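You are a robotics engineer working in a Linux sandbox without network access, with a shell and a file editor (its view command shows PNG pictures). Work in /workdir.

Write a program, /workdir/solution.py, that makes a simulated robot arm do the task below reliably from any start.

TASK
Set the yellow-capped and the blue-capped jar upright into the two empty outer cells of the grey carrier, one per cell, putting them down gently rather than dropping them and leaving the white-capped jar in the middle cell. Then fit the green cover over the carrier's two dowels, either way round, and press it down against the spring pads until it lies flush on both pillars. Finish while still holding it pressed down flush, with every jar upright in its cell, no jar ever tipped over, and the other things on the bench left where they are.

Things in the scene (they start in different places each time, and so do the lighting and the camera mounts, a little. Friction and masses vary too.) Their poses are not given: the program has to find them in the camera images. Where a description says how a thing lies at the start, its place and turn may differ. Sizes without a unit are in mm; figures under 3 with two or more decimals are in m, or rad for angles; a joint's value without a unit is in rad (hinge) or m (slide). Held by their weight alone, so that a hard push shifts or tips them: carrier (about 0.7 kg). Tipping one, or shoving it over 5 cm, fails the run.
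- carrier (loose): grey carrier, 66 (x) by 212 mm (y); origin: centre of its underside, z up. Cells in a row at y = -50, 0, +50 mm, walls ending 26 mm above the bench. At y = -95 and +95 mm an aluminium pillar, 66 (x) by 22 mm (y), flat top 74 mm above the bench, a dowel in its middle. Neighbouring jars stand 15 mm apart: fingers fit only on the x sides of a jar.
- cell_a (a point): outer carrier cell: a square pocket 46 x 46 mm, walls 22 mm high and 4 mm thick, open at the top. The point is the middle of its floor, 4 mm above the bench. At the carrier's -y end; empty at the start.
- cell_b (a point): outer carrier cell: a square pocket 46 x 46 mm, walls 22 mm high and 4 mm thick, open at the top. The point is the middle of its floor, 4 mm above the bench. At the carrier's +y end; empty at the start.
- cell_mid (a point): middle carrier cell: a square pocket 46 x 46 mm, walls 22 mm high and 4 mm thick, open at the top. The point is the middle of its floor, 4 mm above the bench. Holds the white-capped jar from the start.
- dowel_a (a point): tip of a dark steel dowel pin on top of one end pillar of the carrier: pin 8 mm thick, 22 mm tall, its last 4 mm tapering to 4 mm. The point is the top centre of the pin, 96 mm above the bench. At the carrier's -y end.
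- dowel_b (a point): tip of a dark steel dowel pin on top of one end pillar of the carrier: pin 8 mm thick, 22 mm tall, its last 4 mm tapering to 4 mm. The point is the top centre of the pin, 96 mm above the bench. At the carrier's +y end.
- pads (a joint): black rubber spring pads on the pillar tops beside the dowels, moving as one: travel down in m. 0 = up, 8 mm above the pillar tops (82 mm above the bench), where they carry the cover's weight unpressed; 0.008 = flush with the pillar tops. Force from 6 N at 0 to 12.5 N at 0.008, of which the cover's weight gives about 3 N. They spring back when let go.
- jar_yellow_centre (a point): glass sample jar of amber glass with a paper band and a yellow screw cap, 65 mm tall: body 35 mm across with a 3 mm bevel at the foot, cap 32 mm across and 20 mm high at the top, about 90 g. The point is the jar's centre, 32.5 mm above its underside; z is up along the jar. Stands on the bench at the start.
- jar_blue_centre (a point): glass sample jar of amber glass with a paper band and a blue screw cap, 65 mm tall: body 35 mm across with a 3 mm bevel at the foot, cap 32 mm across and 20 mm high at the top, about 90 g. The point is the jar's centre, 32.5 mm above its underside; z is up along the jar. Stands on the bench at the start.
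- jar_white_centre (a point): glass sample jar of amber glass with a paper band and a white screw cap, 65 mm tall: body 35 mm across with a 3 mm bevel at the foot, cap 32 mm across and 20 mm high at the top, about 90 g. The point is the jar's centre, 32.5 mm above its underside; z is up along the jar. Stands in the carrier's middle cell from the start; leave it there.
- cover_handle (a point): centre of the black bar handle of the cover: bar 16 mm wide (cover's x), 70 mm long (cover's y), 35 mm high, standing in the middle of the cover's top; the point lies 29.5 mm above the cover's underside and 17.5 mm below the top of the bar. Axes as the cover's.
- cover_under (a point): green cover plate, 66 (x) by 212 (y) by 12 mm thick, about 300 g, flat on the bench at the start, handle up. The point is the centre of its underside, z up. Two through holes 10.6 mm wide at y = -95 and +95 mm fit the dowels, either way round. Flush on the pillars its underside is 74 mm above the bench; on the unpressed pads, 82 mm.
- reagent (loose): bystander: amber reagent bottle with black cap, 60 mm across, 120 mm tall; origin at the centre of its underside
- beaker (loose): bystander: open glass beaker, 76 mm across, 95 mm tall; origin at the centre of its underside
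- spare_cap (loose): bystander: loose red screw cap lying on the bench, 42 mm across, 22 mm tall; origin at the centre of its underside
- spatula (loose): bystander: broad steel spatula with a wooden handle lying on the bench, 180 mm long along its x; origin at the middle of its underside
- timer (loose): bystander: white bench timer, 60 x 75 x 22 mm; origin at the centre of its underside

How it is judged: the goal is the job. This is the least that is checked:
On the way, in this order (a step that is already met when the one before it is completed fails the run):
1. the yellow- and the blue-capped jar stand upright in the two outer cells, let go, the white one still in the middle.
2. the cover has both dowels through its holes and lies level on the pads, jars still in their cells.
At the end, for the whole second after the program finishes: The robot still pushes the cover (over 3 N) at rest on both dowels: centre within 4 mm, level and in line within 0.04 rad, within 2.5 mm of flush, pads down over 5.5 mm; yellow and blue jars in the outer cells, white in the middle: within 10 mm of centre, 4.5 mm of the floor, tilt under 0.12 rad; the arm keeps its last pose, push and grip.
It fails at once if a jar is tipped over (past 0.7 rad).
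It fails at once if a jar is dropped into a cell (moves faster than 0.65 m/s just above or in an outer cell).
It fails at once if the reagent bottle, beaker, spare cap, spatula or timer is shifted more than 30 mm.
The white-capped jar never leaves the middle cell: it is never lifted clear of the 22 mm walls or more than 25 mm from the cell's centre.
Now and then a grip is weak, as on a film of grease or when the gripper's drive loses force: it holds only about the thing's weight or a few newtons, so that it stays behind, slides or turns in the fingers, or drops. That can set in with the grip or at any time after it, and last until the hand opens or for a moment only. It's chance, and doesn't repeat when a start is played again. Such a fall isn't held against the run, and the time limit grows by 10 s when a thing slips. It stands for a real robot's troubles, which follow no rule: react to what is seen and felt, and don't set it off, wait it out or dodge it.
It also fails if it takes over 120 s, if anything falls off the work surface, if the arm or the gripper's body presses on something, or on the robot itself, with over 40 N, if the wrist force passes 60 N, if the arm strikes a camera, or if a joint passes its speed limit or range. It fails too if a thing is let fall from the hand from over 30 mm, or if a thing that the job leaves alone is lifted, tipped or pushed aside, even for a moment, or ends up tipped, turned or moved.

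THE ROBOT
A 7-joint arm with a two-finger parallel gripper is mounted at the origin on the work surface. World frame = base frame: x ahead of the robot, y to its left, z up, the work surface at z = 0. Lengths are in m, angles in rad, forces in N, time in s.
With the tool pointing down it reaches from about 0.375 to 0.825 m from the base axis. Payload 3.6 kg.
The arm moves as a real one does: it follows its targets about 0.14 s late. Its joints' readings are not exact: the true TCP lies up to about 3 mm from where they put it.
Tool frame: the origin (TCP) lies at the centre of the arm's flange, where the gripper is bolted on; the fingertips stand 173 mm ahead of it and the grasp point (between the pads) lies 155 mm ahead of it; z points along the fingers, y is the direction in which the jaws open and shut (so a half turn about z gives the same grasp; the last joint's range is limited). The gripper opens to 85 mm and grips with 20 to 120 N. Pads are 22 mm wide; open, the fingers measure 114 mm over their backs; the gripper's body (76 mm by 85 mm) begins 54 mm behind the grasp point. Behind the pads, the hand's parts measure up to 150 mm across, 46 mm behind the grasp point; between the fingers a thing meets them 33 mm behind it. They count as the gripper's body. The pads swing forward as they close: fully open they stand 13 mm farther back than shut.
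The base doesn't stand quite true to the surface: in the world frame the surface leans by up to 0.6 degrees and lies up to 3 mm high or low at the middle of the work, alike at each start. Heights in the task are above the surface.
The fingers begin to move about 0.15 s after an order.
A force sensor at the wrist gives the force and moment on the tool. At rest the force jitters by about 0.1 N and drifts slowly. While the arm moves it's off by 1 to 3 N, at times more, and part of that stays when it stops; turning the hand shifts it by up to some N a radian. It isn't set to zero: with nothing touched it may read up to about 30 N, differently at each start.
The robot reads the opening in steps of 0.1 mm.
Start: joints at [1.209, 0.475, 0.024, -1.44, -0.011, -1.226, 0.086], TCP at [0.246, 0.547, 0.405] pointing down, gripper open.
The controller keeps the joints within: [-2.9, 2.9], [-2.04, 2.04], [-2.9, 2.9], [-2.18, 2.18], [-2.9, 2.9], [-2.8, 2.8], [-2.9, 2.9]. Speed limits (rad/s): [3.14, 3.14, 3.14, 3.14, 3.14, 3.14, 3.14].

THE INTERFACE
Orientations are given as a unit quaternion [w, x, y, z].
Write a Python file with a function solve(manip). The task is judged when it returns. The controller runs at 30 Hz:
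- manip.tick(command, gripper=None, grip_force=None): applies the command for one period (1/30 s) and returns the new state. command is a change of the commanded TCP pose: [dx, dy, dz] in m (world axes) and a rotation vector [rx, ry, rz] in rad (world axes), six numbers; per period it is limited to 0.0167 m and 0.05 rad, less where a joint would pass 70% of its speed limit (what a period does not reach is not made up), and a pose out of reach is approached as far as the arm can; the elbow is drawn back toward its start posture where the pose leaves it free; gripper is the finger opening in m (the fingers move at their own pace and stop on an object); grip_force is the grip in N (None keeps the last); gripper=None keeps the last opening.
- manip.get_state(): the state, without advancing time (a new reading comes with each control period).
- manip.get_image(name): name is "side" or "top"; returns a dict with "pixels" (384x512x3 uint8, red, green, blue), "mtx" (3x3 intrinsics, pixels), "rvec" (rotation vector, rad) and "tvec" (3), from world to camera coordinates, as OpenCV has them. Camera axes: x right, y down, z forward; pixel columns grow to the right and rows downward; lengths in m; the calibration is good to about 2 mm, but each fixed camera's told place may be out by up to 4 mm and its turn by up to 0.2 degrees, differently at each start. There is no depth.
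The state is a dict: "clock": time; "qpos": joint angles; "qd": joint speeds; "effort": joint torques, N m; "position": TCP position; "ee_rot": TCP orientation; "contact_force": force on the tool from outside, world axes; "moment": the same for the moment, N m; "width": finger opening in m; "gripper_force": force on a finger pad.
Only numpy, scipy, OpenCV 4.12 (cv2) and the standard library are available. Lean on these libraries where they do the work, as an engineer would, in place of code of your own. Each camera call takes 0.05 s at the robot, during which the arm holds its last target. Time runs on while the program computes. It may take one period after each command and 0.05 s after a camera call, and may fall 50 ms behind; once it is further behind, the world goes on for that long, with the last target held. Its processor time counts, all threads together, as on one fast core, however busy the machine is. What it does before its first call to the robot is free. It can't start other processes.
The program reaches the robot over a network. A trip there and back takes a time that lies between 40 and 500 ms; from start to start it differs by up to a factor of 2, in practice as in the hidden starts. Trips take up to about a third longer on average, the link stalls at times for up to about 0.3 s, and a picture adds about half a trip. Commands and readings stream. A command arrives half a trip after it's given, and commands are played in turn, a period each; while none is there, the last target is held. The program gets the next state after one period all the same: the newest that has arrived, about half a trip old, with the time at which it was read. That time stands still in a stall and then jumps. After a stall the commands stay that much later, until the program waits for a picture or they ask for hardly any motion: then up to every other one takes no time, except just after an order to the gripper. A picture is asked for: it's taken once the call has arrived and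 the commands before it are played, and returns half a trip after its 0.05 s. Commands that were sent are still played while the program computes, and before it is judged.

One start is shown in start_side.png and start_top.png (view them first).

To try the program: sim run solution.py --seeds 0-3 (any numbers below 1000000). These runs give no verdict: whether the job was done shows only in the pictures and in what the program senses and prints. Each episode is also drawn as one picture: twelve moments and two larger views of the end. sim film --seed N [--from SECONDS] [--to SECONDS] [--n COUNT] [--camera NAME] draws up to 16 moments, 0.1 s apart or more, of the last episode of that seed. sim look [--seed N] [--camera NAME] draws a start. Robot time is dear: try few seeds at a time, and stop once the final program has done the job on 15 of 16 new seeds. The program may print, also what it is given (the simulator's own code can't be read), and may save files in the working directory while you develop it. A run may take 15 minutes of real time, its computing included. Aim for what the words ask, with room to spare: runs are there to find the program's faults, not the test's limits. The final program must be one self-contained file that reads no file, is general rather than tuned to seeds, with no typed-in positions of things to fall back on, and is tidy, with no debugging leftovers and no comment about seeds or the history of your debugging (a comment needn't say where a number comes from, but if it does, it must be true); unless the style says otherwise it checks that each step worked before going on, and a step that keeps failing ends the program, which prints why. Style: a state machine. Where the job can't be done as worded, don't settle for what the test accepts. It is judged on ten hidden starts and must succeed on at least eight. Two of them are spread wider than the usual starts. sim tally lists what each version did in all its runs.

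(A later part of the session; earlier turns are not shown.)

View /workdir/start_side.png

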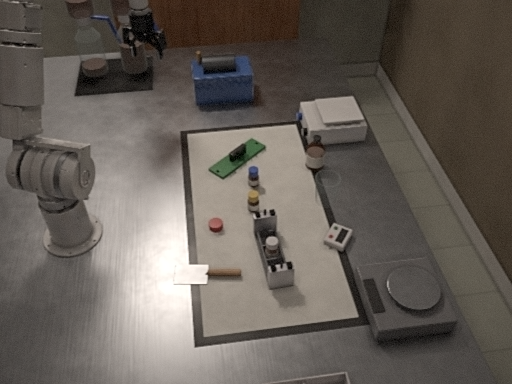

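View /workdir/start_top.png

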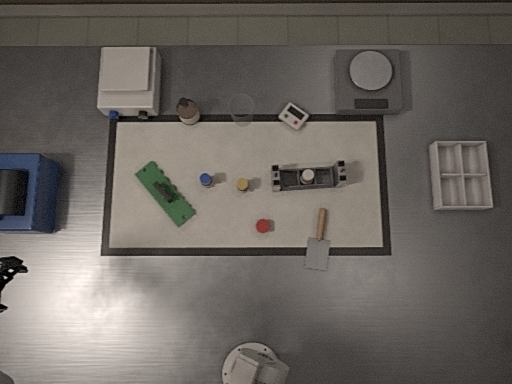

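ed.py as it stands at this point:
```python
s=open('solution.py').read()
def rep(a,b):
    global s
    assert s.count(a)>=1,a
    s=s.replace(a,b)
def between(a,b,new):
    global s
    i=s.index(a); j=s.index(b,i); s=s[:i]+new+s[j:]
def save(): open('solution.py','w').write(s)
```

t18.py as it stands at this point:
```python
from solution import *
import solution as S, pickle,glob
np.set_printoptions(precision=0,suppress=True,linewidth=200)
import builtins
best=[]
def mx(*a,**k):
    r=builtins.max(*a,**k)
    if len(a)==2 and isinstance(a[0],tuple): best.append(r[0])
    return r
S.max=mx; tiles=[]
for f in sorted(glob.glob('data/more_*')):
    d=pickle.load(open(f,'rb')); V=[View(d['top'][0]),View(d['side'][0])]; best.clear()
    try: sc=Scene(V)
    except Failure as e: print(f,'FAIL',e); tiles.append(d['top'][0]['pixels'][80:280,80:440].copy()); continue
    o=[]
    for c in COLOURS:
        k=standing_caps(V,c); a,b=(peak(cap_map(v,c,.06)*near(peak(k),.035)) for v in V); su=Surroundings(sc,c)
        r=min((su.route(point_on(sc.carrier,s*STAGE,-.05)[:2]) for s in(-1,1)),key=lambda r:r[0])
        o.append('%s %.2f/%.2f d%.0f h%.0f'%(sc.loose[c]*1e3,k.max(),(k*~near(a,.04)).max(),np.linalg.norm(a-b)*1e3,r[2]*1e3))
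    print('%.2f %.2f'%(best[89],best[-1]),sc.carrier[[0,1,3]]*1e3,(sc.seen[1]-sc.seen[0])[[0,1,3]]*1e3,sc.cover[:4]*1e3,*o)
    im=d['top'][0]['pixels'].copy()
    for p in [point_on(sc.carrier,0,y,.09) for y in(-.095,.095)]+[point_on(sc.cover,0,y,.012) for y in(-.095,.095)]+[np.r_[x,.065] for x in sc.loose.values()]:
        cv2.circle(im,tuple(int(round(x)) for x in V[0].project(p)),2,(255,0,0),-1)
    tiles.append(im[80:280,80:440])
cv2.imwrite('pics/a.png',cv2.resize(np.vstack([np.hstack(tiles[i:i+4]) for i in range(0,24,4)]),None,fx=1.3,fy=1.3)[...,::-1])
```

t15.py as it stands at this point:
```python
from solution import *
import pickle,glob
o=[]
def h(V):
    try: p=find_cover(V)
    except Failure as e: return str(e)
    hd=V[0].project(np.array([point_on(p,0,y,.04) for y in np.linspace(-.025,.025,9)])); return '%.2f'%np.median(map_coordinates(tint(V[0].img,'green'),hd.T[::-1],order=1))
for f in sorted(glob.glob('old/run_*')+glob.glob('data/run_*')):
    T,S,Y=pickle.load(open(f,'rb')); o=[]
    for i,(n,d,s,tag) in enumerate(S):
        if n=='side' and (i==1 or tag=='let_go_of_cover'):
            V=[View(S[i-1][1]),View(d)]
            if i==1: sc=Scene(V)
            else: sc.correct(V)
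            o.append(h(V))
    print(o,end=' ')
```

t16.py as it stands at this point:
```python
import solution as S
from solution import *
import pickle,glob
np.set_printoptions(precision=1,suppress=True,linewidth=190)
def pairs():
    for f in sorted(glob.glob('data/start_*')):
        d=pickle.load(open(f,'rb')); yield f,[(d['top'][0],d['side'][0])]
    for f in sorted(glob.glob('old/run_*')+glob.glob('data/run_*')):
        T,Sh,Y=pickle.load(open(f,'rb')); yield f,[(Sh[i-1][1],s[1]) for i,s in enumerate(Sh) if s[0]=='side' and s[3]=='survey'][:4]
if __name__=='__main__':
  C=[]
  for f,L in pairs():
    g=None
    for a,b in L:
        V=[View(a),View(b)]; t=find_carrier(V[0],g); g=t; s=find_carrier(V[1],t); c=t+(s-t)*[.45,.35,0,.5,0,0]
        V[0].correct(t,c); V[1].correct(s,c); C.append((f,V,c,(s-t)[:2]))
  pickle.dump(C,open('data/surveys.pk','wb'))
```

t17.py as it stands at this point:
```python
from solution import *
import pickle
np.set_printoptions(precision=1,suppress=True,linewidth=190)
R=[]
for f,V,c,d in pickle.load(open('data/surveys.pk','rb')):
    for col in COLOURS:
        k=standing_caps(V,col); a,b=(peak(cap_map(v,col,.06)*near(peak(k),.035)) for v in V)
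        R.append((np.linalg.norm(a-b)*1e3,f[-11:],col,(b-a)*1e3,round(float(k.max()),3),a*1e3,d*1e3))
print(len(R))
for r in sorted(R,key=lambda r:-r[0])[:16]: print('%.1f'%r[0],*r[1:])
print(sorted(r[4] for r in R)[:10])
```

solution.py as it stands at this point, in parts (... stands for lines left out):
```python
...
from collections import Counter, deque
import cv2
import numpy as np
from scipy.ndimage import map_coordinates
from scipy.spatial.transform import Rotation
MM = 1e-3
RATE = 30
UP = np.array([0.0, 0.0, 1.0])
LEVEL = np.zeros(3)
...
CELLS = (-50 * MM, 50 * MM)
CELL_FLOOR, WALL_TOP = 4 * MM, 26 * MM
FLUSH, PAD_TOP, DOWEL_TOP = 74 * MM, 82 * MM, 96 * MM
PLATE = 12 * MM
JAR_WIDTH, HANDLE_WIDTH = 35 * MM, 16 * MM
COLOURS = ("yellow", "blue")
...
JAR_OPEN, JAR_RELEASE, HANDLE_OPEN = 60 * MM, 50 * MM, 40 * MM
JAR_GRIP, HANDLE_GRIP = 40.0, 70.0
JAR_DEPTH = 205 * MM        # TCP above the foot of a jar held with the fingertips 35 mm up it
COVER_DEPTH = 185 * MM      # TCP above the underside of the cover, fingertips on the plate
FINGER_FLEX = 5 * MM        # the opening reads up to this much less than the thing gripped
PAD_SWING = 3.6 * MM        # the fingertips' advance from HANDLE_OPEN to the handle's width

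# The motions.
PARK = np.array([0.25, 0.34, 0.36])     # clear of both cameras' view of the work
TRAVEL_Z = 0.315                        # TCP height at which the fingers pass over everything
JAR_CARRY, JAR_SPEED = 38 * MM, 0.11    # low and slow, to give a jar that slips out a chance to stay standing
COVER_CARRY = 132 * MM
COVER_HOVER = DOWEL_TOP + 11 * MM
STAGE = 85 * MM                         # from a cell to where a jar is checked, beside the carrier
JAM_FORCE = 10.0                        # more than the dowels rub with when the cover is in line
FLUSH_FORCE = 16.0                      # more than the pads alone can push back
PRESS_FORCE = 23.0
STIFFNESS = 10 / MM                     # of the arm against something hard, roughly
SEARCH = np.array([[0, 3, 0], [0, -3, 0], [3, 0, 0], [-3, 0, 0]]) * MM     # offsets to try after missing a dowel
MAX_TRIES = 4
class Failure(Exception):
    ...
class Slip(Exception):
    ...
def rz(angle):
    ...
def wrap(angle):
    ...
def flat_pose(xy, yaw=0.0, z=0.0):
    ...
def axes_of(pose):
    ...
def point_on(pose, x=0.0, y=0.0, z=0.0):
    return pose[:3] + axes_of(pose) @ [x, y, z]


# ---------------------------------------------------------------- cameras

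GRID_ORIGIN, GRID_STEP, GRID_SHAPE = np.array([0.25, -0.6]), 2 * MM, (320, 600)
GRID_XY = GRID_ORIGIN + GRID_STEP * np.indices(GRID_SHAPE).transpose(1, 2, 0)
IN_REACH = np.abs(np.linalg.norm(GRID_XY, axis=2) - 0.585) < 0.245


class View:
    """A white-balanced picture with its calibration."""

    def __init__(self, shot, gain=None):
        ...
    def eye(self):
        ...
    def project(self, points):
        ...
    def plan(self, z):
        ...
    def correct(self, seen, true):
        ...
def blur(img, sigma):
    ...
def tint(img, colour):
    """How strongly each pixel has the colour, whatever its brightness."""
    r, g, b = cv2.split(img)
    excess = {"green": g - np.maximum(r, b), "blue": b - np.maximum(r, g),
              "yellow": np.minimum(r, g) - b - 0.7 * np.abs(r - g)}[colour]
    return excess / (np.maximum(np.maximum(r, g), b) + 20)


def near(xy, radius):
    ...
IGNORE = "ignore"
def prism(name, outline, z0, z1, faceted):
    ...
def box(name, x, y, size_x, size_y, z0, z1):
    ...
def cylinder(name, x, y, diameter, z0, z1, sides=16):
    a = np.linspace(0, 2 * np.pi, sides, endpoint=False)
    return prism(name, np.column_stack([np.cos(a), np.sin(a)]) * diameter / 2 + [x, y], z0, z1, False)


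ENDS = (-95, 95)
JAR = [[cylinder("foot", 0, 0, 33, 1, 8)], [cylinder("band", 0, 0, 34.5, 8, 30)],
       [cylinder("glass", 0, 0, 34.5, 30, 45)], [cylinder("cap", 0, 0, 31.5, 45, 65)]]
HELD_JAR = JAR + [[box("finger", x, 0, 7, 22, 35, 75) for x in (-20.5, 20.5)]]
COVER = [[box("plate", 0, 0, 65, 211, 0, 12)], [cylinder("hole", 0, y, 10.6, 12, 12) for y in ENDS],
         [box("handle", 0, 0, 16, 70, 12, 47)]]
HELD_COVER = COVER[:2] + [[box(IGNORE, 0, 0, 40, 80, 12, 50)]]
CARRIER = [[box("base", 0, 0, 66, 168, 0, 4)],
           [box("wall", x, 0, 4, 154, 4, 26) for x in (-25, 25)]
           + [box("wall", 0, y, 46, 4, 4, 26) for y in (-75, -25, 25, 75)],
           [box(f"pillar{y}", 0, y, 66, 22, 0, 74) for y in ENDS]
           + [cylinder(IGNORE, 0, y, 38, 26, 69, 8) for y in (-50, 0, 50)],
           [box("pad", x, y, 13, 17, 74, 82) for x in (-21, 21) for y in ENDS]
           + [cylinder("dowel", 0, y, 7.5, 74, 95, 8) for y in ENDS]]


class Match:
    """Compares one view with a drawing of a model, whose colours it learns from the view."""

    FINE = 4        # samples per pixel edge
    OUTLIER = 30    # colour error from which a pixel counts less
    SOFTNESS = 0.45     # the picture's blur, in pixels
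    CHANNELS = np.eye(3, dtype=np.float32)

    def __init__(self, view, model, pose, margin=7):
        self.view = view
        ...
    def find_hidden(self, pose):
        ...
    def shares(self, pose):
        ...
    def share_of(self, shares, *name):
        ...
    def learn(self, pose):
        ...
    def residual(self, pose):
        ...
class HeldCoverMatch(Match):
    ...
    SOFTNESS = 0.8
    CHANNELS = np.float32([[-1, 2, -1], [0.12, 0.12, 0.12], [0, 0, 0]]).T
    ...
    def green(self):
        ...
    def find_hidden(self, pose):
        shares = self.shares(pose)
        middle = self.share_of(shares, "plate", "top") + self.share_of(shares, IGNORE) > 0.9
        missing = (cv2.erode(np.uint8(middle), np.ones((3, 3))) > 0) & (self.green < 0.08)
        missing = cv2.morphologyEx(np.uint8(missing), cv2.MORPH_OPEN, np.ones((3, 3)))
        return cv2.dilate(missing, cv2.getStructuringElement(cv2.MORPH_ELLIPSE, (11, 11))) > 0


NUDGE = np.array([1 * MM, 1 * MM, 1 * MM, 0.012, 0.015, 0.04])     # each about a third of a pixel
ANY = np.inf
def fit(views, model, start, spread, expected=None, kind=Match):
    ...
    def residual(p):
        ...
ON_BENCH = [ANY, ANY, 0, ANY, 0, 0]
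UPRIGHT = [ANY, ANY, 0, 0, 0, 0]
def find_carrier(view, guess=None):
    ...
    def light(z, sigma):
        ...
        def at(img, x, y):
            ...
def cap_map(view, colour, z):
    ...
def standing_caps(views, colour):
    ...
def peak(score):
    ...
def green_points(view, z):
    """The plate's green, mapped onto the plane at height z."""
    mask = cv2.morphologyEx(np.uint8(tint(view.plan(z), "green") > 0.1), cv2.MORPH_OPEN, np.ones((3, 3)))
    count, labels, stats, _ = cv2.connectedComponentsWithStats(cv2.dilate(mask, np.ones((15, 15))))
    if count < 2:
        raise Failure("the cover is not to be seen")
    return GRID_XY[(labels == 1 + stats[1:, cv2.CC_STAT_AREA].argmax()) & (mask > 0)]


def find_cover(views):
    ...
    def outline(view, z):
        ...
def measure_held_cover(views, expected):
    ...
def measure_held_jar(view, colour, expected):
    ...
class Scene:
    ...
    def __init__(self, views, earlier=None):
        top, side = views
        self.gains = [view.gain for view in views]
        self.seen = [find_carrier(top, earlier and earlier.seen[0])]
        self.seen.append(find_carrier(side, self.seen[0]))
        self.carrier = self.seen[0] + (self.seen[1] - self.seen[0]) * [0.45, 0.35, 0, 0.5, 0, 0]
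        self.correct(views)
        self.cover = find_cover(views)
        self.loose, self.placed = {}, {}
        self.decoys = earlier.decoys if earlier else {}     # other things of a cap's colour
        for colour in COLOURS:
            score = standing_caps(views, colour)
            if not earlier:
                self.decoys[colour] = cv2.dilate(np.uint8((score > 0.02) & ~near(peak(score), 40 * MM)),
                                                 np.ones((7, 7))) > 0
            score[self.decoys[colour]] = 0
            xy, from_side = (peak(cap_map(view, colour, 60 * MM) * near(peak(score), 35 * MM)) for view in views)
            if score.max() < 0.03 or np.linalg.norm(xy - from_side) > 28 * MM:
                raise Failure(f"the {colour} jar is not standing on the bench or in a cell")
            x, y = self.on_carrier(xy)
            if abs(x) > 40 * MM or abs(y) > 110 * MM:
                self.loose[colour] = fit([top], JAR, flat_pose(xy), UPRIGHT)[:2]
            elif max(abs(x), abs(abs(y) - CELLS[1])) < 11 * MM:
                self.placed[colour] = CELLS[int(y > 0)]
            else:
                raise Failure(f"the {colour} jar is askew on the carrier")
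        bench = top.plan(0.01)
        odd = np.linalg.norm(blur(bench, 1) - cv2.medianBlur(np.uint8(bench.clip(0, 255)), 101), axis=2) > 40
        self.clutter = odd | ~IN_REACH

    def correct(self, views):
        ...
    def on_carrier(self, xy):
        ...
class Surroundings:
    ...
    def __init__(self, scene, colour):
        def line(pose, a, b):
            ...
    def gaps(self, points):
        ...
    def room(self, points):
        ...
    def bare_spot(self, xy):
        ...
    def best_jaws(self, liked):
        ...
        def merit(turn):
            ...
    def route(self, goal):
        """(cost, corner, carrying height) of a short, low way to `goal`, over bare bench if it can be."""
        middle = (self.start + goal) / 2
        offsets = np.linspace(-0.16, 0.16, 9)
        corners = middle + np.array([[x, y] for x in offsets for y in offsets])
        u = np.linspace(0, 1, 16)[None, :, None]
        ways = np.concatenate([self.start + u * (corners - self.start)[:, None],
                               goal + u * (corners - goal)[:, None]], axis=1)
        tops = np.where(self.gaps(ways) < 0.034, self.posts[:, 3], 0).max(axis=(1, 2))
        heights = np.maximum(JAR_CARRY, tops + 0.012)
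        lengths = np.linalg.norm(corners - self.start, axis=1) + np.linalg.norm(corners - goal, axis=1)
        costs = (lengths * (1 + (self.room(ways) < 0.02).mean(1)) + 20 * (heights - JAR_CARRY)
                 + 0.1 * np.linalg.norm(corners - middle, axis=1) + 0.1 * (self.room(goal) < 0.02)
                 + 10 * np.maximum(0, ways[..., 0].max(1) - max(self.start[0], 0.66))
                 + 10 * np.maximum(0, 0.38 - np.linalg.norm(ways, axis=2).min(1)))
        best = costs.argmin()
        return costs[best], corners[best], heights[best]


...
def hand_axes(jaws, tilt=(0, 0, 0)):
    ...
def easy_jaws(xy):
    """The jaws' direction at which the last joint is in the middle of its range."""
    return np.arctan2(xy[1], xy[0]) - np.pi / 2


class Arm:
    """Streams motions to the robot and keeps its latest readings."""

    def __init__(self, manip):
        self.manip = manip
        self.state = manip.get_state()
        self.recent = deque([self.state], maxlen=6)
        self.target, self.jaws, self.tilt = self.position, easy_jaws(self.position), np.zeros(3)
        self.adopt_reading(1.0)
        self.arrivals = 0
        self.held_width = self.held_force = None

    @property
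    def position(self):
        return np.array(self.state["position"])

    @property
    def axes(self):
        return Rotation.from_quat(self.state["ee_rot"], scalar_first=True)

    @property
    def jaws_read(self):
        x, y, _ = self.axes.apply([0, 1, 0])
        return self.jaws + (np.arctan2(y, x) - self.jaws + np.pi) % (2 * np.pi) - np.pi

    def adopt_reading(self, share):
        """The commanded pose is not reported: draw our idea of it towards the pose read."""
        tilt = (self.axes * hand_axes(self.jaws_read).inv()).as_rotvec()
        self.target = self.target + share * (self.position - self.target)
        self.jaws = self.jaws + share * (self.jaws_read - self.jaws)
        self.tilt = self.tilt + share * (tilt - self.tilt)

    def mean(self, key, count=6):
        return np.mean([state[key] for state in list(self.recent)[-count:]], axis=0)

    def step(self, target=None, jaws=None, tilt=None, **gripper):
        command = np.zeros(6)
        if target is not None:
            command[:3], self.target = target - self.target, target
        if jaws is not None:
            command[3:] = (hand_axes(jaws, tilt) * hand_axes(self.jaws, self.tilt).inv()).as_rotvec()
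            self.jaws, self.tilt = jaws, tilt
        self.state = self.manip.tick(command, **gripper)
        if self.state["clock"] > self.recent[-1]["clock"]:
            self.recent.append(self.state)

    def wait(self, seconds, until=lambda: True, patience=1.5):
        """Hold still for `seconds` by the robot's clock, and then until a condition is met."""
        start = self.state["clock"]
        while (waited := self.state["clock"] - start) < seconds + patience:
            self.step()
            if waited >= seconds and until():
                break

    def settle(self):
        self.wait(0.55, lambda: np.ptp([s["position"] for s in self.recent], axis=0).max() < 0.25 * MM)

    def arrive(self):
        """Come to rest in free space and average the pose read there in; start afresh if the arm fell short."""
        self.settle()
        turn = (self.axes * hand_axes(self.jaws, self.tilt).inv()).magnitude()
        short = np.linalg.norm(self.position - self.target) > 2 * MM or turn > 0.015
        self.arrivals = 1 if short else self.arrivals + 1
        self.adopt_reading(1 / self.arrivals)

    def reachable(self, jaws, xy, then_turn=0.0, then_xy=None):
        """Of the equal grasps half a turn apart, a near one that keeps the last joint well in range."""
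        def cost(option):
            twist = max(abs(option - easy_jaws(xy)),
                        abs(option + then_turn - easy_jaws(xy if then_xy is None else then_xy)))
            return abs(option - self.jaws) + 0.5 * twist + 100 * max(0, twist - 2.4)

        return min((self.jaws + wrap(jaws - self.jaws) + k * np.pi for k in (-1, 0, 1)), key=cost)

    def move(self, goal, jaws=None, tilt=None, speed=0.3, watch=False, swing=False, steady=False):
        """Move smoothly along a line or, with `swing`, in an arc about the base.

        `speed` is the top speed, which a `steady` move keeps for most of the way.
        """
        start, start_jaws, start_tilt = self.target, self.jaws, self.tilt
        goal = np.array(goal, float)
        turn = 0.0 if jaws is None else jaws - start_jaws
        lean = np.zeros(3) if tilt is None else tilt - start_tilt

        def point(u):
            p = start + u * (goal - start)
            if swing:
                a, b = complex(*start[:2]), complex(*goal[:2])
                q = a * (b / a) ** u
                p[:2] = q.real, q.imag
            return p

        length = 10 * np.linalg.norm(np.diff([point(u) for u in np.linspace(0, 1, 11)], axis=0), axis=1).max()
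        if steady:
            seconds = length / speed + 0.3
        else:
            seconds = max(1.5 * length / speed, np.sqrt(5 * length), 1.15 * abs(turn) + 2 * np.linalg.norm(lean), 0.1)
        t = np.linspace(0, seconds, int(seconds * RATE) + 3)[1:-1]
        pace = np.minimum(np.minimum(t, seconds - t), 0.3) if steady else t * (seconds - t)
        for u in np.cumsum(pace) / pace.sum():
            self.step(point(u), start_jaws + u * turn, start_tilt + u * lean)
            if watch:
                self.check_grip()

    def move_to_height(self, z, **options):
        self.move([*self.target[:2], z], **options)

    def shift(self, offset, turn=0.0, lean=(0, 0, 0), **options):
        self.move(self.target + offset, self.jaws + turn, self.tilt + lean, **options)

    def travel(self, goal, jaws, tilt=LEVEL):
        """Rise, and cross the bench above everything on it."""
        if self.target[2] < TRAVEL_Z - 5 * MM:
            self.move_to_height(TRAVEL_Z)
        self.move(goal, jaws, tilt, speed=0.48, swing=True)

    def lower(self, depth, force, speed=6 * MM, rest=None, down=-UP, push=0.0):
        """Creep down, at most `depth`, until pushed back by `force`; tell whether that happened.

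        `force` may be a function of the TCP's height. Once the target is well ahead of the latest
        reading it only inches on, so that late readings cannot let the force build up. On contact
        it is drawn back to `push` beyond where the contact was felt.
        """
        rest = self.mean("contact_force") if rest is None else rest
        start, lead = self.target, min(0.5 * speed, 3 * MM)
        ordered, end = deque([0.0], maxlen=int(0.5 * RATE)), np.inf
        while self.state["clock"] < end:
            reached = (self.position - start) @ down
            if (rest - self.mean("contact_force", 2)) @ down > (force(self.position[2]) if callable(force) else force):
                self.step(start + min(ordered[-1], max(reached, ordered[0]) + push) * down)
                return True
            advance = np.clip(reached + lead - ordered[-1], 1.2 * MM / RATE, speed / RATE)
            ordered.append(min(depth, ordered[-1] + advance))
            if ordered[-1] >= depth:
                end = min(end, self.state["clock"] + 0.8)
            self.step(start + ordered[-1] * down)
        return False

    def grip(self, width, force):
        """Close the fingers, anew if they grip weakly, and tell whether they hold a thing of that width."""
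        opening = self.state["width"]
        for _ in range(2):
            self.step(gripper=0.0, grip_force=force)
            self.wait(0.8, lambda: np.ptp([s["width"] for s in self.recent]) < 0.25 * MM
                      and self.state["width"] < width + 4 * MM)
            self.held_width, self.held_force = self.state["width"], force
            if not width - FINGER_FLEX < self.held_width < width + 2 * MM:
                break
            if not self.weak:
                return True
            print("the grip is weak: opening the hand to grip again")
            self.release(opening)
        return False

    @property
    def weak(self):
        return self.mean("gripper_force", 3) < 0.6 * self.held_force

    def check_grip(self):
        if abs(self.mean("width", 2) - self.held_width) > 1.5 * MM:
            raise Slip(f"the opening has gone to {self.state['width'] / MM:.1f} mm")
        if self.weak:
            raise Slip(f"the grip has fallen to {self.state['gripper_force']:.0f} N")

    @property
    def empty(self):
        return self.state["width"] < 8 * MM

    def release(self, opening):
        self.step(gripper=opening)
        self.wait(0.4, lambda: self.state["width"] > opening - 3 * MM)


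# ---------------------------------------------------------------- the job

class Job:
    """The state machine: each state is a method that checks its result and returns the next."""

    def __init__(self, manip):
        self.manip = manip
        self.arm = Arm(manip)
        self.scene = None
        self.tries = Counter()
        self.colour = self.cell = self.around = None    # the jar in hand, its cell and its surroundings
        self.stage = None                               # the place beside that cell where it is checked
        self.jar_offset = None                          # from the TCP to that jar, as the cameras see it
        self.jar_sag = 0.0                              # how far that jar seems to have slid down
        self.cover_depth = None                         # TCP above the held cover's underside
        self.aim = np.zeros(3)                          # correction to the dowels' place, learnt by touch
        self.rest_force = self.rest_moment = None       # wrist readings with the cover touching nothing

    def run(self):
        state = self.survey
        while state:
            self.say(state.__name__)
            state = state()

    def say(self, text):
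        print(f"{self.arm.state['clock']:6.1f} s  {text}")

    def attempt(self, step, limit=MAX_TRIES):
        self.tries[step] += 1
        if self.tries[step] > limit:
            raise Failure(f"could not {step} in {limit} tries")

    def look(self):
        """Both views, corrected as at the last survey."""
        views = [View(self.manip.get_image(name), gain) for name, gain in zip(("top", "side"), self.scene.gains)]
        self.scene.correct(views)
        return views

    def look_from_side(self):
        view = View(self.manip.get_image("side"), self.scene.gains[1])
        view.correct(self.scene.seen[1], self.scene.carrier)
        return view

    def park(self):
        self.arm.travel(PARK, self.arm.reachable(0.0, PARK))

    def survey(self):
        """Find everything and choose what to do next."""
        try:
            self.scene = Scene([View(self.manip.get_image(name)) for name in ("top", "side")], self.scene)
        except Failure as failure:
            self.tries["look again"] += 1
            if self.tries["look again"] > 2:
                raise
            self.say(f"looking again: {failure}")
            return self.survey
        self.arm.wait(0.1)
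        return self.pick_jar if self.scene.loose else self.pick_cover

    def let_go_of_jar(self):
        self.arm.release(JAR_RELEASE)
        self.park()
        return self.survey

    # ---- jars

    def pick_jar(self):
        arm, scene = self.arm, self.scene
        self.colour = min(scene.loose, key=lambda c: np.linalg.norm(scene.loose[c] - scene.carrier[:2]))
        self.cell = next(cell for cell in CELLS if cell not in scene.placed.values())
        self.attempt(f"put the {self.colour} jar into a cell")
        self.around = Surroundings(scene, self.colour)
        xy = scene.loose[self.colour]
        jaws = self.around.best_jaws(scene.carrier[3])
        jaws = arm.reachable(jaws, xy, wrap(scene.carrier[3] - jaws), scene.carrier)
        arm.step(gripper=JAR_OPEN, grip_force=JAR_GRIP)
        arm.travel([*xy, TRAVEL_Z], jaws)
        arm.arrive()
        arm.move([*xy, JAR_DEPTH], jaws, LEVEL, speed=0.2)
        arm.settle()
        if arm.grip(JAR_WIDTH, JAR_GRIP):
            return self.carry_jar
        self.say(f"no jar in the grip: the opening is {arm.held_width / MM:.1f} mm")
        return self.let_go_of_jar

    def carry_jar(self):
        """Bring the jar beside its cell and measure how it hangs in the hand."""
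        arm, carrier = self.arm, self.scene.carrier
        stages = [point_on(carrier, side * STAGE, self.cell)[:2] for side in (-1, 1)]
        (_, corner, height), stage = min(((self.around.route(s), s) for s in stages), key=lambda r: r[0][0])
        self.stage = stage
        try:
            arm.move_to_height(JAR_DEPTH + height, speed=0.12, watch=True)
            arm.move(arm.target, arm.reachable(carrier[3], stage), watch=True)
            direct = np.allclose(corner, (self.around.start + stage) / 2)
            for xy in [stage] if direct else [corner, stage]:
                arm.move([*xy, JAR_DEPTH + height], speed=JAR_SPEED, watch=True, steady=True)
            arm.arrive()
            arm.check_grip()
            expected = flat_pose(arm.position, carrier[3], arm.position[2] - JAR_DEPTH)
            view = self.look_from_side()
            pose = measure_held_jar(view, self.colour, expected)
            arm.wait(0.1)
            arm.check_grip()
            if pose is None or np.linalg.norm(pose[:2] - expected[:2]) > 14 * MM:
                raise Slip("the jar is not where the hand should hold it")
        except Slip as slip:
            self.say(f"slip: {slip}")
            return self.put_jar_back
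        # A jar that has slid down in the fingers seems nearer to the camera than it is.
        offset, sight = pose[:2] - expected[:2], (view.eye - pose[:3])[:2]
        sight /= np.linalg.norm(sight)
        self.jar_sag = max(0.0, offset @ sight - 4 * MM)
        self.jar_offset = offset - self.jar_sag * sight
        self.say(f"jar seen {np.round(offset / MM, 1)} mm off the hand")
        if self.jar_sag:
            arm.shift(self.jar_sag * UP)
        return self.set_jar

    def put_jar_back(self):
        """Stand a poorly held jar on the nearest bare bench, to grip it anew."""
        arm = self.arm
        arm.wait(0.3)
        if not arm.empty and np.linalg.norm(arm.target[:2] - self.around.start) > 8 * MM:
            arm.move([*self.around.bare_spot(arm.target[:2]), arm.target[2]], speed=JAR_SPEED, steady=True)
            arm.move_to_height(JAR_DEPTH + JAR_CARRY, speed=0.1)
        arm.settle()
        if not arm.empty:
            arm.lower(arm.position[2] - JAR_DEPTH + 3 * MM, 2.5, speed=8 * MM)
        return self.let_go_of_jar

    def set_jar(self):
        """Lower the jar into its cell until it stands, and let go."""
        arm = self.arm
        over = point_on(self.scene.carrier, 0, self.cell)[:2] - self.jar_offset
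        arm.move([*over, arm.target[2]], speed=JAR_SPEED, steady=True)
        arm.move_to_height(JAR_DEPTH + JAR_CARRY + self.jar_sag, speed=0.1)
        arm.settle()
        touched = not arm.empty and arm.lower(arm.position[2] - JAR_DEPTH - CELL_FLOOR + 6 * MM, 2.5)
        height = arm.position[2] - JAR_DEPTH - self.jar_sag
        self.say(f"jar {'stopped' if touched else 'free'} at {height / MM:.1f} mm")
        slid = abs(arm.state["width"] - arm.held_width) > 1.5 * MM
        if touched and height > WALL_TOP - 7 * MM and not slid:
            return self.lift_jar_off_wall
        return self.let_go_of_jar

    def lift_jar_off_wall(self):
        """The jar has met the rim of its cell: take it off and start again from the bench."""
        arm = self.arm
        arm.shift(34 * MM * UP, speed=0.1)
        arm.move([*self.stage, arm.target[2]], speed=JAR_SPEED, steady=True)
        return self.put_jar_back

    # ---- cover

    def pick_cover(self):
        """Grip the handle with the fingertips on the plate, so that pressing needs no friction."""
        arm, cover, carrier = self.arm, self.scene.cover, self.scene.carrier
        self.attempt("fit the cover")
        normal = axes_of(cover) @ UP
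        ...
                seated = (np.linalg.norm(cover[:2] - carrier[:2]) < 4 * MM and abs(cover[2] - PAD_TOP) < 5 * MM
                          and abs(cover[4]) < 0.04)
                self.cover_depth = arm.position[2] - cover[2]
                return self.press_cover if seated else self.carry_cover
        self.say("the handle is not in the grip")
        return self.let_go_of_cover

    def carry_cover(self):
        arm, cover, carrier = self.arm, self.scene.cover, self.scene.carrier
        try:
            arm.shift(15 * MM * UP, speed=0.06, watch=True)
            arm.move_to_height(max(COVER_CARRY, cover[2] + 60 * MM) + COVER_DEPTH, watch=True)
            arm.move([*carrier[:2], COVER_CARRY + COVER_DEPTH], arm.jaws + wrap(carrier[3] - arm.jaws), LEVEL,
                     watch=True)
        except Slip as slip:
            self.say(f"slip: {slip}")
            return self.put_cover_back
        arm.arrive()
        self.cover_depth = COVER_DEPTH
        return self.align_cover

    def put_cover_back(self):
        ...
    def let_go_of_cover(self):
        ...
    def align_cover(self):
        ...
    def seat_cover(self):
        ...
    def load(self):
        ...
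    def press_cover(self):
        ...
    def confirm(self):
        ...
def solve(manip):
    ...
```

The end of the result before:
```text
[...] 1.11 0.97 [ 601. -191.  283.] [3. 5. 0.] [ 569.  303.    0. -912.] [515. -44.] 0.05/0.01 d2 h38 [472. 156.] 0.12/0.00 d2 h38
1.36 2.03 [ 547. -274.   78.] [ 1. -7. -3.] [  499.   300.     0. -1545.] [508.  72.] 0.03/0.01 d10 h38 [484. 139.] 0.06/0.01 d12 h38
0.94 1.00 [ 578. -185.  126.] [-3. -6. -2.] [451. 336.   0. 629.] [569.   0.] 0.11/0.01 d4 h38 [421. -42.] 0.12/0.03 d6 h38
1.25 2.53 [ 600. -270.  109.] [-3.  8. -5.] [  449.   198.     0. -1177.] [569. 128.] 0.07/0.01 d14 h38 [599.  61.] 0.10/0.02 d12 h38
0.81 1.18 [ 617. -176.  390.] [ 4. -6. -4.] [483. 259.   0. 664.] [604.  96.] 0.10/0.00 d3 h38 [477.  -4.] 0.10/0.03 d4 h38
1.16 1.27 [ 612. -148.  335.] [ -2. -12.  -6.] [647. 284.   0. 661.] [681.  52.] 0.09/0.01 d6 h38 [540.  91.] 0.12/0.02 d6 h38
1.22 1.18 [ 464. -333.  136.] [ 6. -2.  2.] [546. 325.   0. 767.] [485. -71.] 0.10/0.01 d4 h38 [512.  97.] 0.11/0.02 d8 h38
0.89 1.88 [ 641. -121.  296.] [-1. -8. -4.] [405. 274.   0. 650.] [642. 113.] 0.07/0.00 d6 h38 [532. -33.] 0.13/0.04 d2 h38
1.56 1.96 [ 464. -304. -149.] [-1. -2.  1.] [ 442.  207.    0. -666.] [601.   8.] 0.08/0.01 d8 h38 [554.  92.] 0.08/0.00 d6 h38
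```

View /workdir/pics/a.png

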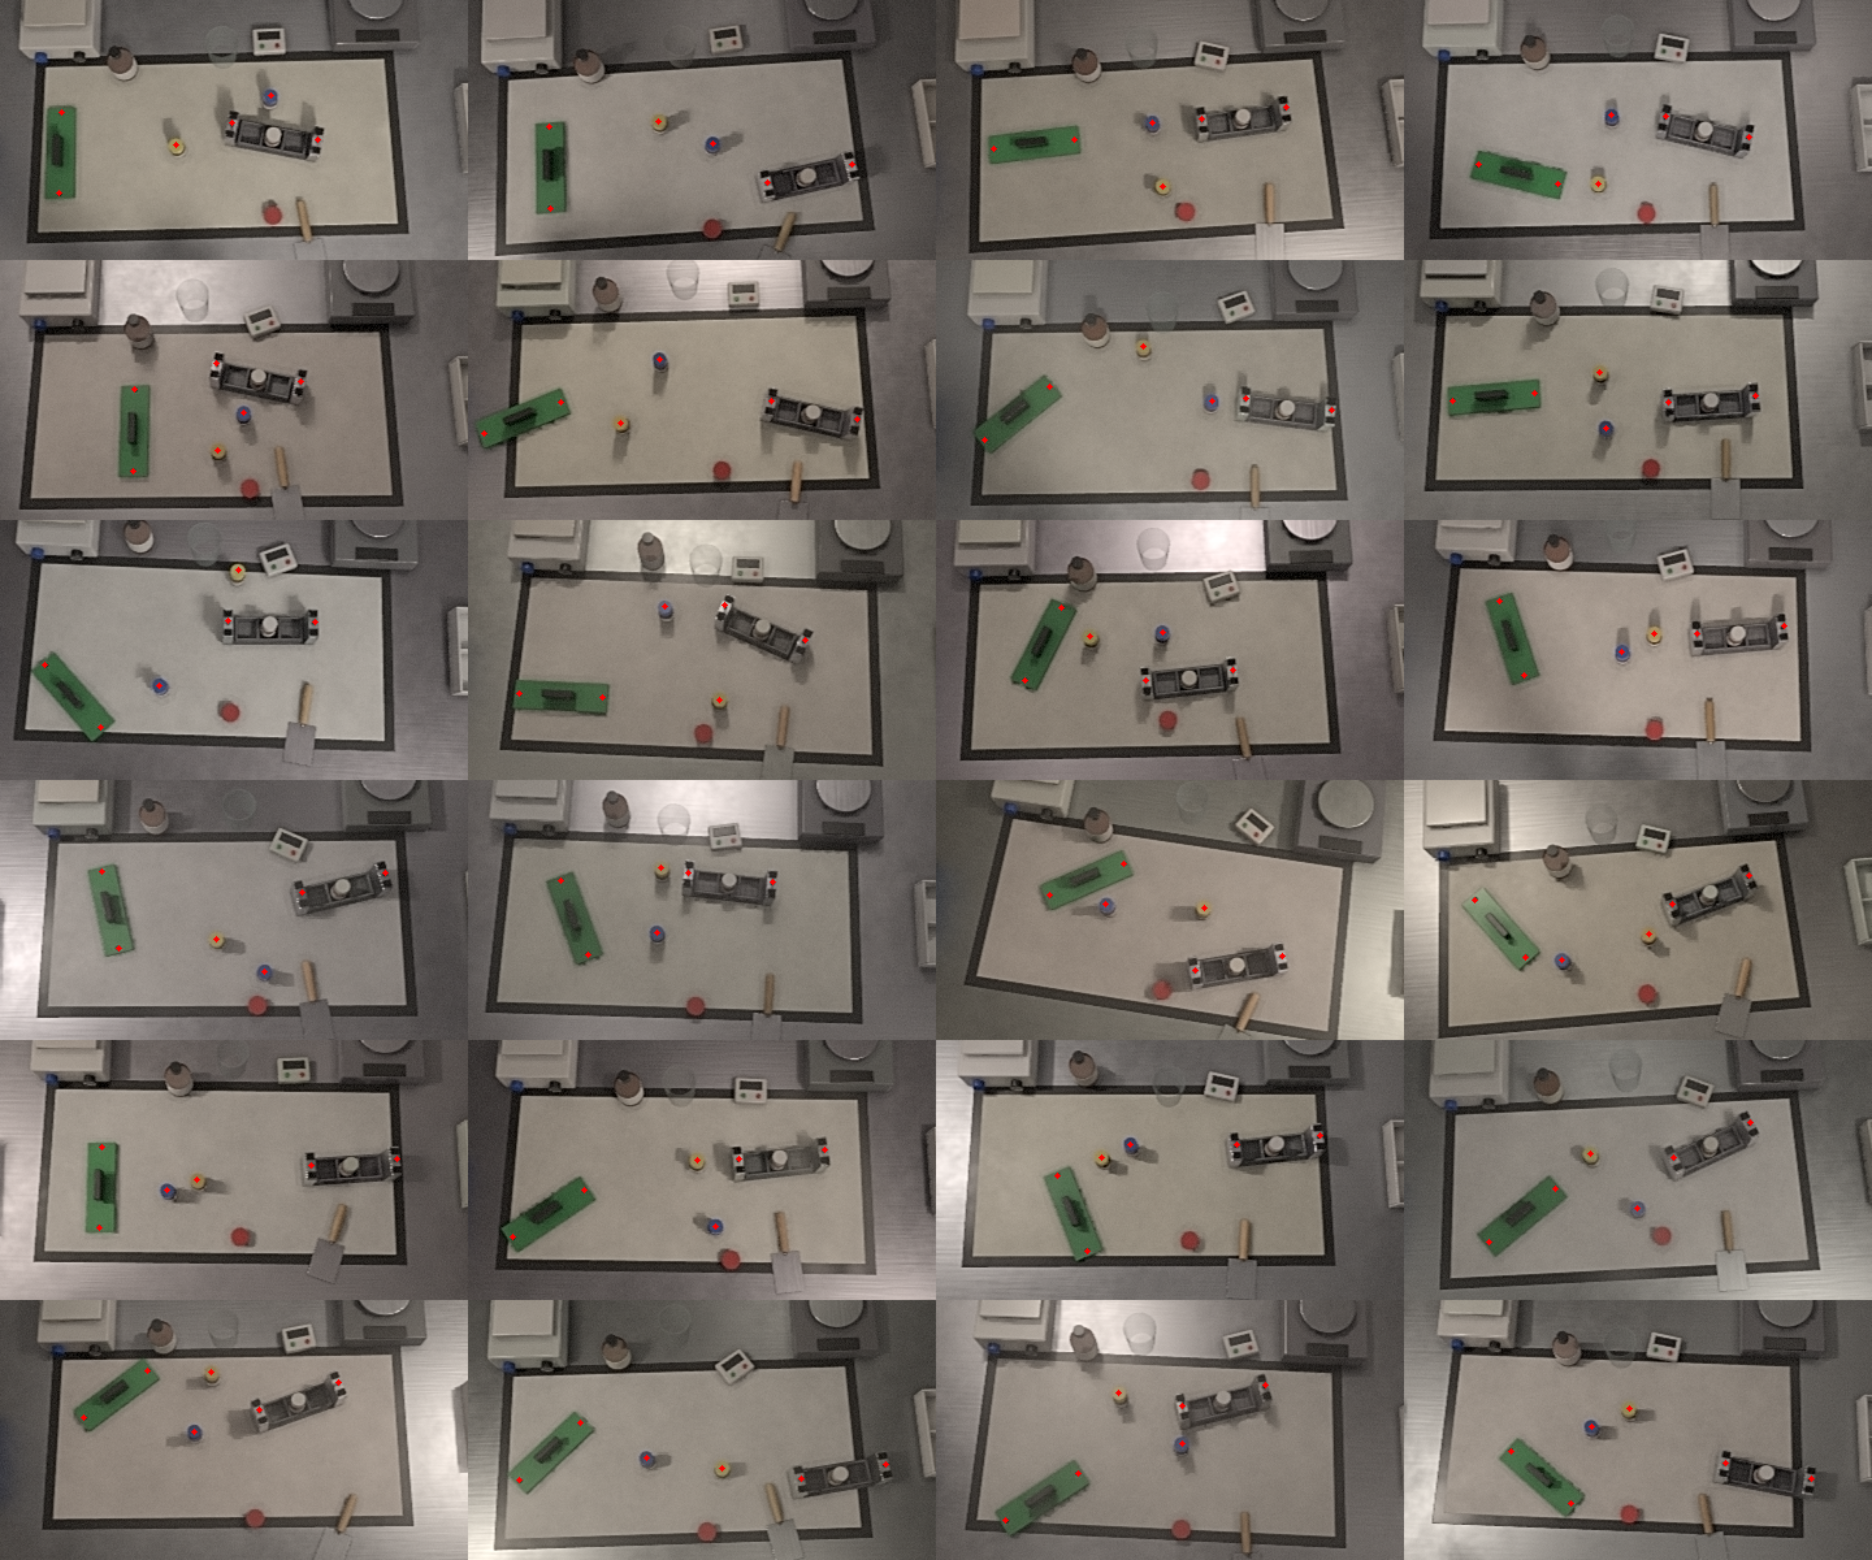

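```bash
cd /workdir; cat > t19.py <<'E'
from solution import *
import solution as S, pickle,glob,os
np.set_printoptions(precision=3,suppress=True,linewidth=200)
if not os.path.exists('data/firsts.pk'):
    D=[]
    for f in sorted(glob.glob('data/more_*')+glob.glob('data/start_*')):
        d=pickle.load(open(f,'rb')); V=[View(d['top'][0]),View(d['side'][0])]; D.append((V,Scene(V)))
    pickle.dump(D,open('data/firsts.pk','wb'))
D=pickle.load(open('data/firsts.pk','rb'))
for cap in(999,130,100):
  def tint(img, colour):
    r, g, b = cv2.split(img)
    e = {"green": g - np.maximum(r, b), "blue": b - np.maximum(r, g), "yellow": np.minimum(r, g) - b - 0.7 * np.abs(r - g)}[colour]
    return e / (np.minimum(np.maximum(np.maximum(r, g), b),cap) + 20)
  S.tint=tint
  for k in(5,9):
    print('cap',cap,'dil',k,end=' ')
    for c in COLOURS:
        R=[]
        for V,sc in D:
            a,b=(cap_map(v,c,.06) for v in V); s=np.minimum(a,cv2.dilate(b,np.ones((k,k))))*IN_REACH; n=near(sc.loose[c],.04)
            R.append((s[n].max(),(s*~n).max(),np.linalg.norm(peak(s*~n))))
        R=np.array(R); i=R[:,1].argmax(); print(c,'true',np.sort(R[:,0])[:3],'other %.3f at r=%.2f'%tuple(R[i,1:]),'ratio %.2f'%(R[:,1]/R[:,0]).max(),end=' | ')
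    print()
  G=[];B=[]
  for V,sc in D:
    for v in V:
        t=tint(v.img,'green'); P=np.array([point_on(sc.cover,x,y,.012) for x in(-.015,.015) for y in(-.08,-.065,.065,.08)]); G.append(np.percentile(map_coordinates(t,v.project(P).T[::-1],order=1),30))
        B.append(np.percentile(tint(v.plan(0),'green')[~near(sc.cover[:2],.14)],99.5))
  print('   green low',np.sort(G)[:4],'bench high',np.sort(B)[-2:])
V,sc=D[16]; rows=[np.hstack([cv2.getRectSubPix(v.img,(70,50),tuple(v.project(np.r_[sc.loose['yellow'],.05]))) for v in V])]
V,sc=D[15]; rows+=[np.hstack([cv2.getRectSubPix(v.img,(70,70),tuple(v.project(sc.cover[:3]))) for v in V])]
cv2.imwrite('pics/a.png',cv2.resize(np.clip(np.vstack(rows),0,255).astype(np.uint8),None,fx=7,fy=7,interpolation=cv2.INTER_CUBIC)[...,::-1])
E
OMP_NUM_THREADS=1 python3 t19.py
```

View /workdir/pics/a.png

```text
cap 999 dil 5 yellow true [0.034 0.047 0.061] other 0.011 at r=0.78 ratio 0.30 | blue true [0.064 0.073 0.078] other 0.055 at r=0.83 ratio 0.44 | 
cap 999 dil 9 yellow true [0.034 0.047 0.061] other 0.011 at r=0.57 ratio 0.30 | blue true [0.064 0.073 0.078] other 0.069 at r=0.83 ratio 0.55 | 
   green low [0.102 0.165 0.17  0.171] bench high [0.024 0.029]
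cap 130 dil 5 yellow true [0.041 0.042 0.055] other 0.011 at r=0.75 ratio 0.24 | blue true [0.072 0.081 0.086] other 0.055 at r=0.83 ratio 0.43 | 
cap 130 dil 9 yellow true [0.041 0.042 0.055] other 0.011 at r=0.75 ratio 0.24 | blue true [0.072 0.081 0.086] other 0.068 at r=0.83 ratio 0.54 | 
   green low [0.13  0.17  0.17  0.171] bench high [0.031 0.036]
cap 100 dil 5 yellow true [0.024 0.034 0.049] other 0.011 at r=0.73 ratio 0.20 | blue true [0.077 0.086 0.099] other 0.055 at r=0.83 ratio 0.43 | 
cap 100 dil 9 yellow true [0.024 0.034 0.049] other 0.013 at r=0.73 ratio 0.20 | blue true [0.077 0.086 0.099] other 0.070 at r=0.83 ratio 0.54 | 
   green low [0.163 0.208 0.208 0.212] bench high [0.039 0.045]
```

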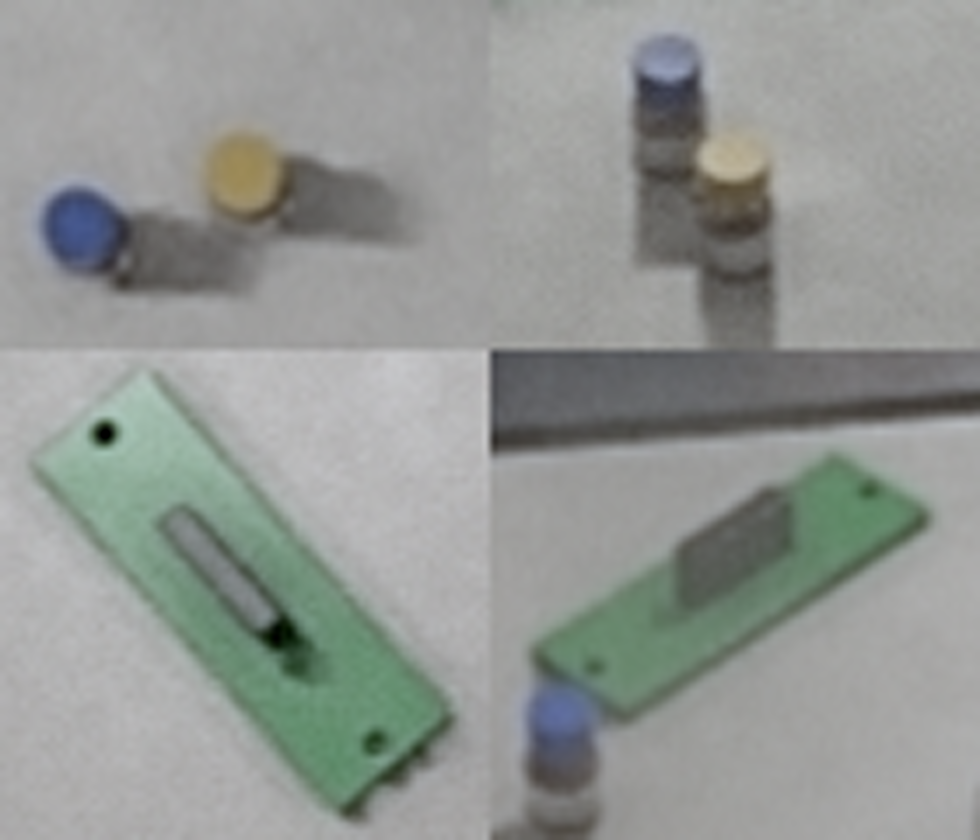

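```bash
cd /workdir; python3 - <<'E'
from ed import *
rep('"""How strongly each pixel has the colour, whatever its brightness."""','"""How strongly each pixel has the colour, in shade or in glare."""')
rep("return excess / (np.maximum(np.maximum(r, g), b) + 20)","return excess / (np.minimum(np.maximum(np.maximum(r, g), b), 130) + 20)")
rep("IN_REACH = np.abs(np.linalg.norm(GRID_XY, axis=2) - 0.585) < 0.245","GRID_RADIUS = np.linalg.norm(GRID_XY, axis=2)\nIN_REACH = (GRID_RADIUS > 0.33) & (GRID_RADIUS < 0.81)")
rep('"green") > 0.1), cv2.MORPH_OPEN','"green") > 0.075), cv2.MORPH_OPEN')
rep("(self.green < 0.08)","(self.green < 0.07)")
rep("(score > 0.02) & ~near","(score > 0.012) & ~near")
rep("score.max() < 0.03 or","score.max() < 0.018 or")
rep('''                 + 10 * np.maximum(0, ways[..., 0].max(1) - max(self.start[0], 0.66))
                 + 10 * np.maximum(0, 0.38 - np.linalg.norm(ways, axis=2).min(1)))''','''                 + 10 * np.maximum(0, radii.max(1) - max(np.hypot(*self.start), CARRY_RING[1]))
                 + 10 * np.maximum(0, CARRY_RING[0] - radii.min(1)))''')
rep("        costs = (lengths *","        radii = np.linalg.norm(ways, axis=2)\n        costs = (lengths *")
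rep("COVER_CARRY = 132 * MM\n","CARRY_RING = (0.38, 0.69)               # distances from the base between which jars are best carried\nCOVER_CARRY = 132 * MM                  # above the tallest thing on the bench\n")
between("            if pose is None or","        sight /=",'''            if pose is None or np.linalg.norm(pose[:2] - expected[:2]) > 14 * MM:
                self.tries["see", self.colour] += 1
                if self.tries["see", self.colour] == 1:
                    raise Slip("the jar is not where the hand should hold it")
                self.say("the jar is hard to see even in a fresh grip: going by the hand")
                pose = expected
        except Slip as slip:
            self.say(f"slip: {slip}")
            return self.put_jar_back
        # A jar that has slid down in the fingers seems nearer to the camera than it is.
        offset, sight = pose[:2] - expected[:2], (view.eye - pose[:3])[:2]
''')
rep('''        (_, corner, height), stage = min(((self.around.route(s), s) for s in stages), key=lambda r: r[0][0])
        self.stage = stage
''','''        (_, corner, height), stage = min(((self.around.route(s), s) for s in stages), key=lambda r: r[0][0])
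        self.stage = stage
        direct = np.allclose(corner, (self.around.start + stage) / 2)
''')
rep("            direct = np.allclose(corner, (self.around.start + stage) / 2)\n            for xy","            for xy")
rep('''    FINE = 4        # samples per pixel edge
    OUTLIER = 30    # colour''','''    FINE = 4            # samples per pixel edge
    OUTLIER = 30        # colour''')
rep('''    def pick_jar(self):
''','''    def pick_jar(self):
        """Grip the loose jar nearest to the carrier."""
''')
rep('''    def carry_cover(self):
''','''    def carry_cover(self):
        """Bring the cover high above the carrier, turned in line with it."""
''')
rep('''    def let_go_of_jar(self):
        self.arm.release(JAR_RELEASE)
        self.park()
        return self.survey

''','')
rep('''    # ---- cover
''','''    def let_go_of_jar(self):
        """Open the hand and clear the view; the survey then checks where the jar stands."""
        self.arm.release(JAR_RELEASE)
        self.park()
        return self.survey

    # ---- cover
''')
rep('''        self.arm.travel(PARK, self.arm.reachable(0.0, PARK))

    def survey''','''        self.arm.travel(PARK, self.arm.reachable(0.0, PARK))

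    # ---- choosing

    def survey''')
save()
E
export OMP_NUM_THREADS=1; python3 t18.py | cut -c1-150 | awk '/FAIL/ || / h[4-9]/ {print} END{print NR" scenes"}'; python3 t15.py; echo; python3 t16.py >/dev/null; python3 t17.py | head -9; awk 'length>120' solution.py; sim run solution.py --seeds 300-303 > f1.txt; grep -v -E "s  (survey|pick_|carry_|set_jar|let_go|confirm|press_cover|align|seat)" f1.txt
```

```text
24 scenes
['0.04', '0.05'] ['0.04'] ['0.05'] ['0.05'] ['0.04'] ['0.05'] ['0.04'] ['0.04'] ['0.05', '0.05', '0.06'] ['0.05'] ['0.05'] ['0.03'] ['0.05'] ['0.03'] ['0.05'] ['0.07'] ['0.03'] ['0.05'] ['0.05'] ['0.04'] ['0.04', '0.04'] ['0.04', '0.04'] ['0.04', '0.05'] ['0.04', 'the cover does not lie handle up'] 
182
36.5 2194014.pkl blue [  6. -36.] 0.046 [546. -62.] [5.3 6.9]
36.5 2194014.pkl blue [  6. -36.] 0.046 [558. -68.] [5.4 6.7]
36.5 2194014.pkl blue [  6. -36.] 0.045 [572. -74.] [5.4 6.6]
14.1 7277849.pkl yellow [ -2. -14.] 0.063 [628.  50.] [-0.8  2. ]
12.2 1950666.pkl yellow [ -2. -12.] 0.063 [628.  50.] [-0.8  1.9]
10.2 1950666.pkl yellow [ -2. -10.] 0.063 [628.  48.] [-0.9  1.8]
10.0 2171393.pkl yellow [ 0. 10.] 0.11 [ 600. -140.] [11.7 -6.2]
10.0 2171393.pkl yellow [ 0. 10.] 0.111 [ 600. -140.] [11.9 -5.8]
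seed 300: ran (76.04 s, 1.89 s of it while the program computed)
  peaks (forces smoothed over 0.04 s; joint_speed as a share of its limit): {'wrist_N': 22.2, 'joint_speed': 0.3}
  printed:
      12.3 s  jar seen [0.9 0. ] mm off the hand
      19.9 s  jar stopped at 6.8 mm
      36.5 s  jar seen [ 0.3 -0.6] mm off the hand
      44.2 s  jar stopped at 6.7 mm
      63.0 s  cover seen [ 1.   1.3 -1.8] mm off the hand, tilted by -0.000 rad
      65.2 s  cover seen [ 0.9  1.6 -2.3] mm off the hand, tilted by -0.000 rad
      73.7 s  pressing with 23.7 N on levers of [ 2. 18.] mm
      74.5 s  cover [-0.   0.3  1.5] mm and [-0. -0.] rad from flush, 23.8 N
      74.5 s  done: holding the cover pressed flush
seed 301: ran (86.63 s, 1.99 s of it while the program computed)
  peaks (forces smoothed over 0.04 s; joint_speed as a share of its limit): {'wrist_N': 21.01, 'joint_speed': 0.37}
  printed:
      11.3 s  jar seen [1.  1.3] mm off the hand
      19.0 s  jar stopped at 6.5 mm
      29.7 s  slip: the opening has gone to 33.3 mm
      29.7 s  put_jar_back
      48.1 s  jar seen [ 0.3 -1. ] mm off the hand
      55.6 s  jar stopped at 6.6 mm
      73.5 s  cover seen [-0.9  0.9 -1.1] mm off the hand, tilted by -0.002 rad
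      75.6 s  cover seen [-1.1  0.6 -1.1] mm off the hand, tilted by -0.001 rad
      84.4 s  pressing with 23.4 N on levers of [-2. 13.] mm
      85.2 s  cover [ 0.1  0.9 -1.1] mm and [-0.    -0.002] rad from flush, 23.4 N
      85.2 s  done: holding the cover pressed flush
seed 302: ran (110.64 s, 2.32 s of it while the program computed)
  peaks (forces smoothed over 0.04 s; joint_speed as a share of its limit): {'wrist_N': 20.36, 'joint_speed': 0.34}
  printed:
       7.8 s  slip: the grip has fallen to 24 N
       7.8 s  put_jar_back
      23.2 s  slip: the opening has gone to 34.3 mm
      23.2 s  put_jar_back
      41.4 s  jar seen [ 3.2 -2.4] mm off the hand
      49.5 s  jar stopped at 5.8 mm
      69.0 s  jar seen [ 1.4 -2.1] mm off the hand
      76.6 s  jar stopped at 7.1 mm
      96.0 s  cover seen [ 1.2  2.1 -0.8] mm off the hand, tilted by 0.000 rad
      98.6 s  cover seen [ 1.   2.2 -1.1] mm off the hand, tilted by -0.000 rad
     108.1 s  pressing with 22.3 N on levers of [-15.  20.] mm
     109.1 s  cover [ 0.  -0.1  1.1] mm and [-0.    -0.001] rad from flush, 22.3 N
     109.1 s  done: holding the cover pressed flush
seed 303: ran (69.03 s, 1.52 s of it while the program computed)
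  peaks (forces smoothed over 0.04 s; joint_speed as a share of its limit): {'wrist_N': 30.44, 'joint_speed': 0.3}
  printed:
       9.9 s  jar seen [0.3 1.2] mm off the hand
      17.9 s  jar stopped at 4.5 mm
      30.4 s  jar seen [0.1 1.1] mm off the hand
      38.4 s  jar stopped at 4.4 mm
      55.4 s  cover seen [ 0.3  1.7 -2.3] mm off the hand, tilted by 0.000 rad
      57.5 s  cover seen [ 0.1  1.4 -3.5] mm off the hand, tilted by -0.000 rad
      66.8 s  pressing with 23.2 N on levers of [ 3. 16.] mm
      67.5 s  cover [-0.5  0.   0.3] mm and [-0.  0.] rad from flush, 23.1 N
      67.5 s  done: holding the cover pressed flush
seed 300 drawn, picture: /workdir/pics/film_65_300.png
seed 301 drawn, picture: /workdir/pics/film_65_301.png
seed 302 drawn, picture: /workdir/pics/film_65_302.png
seed 303 drawn, picture: /workdir/pics/film_65_303.png
4 run
```

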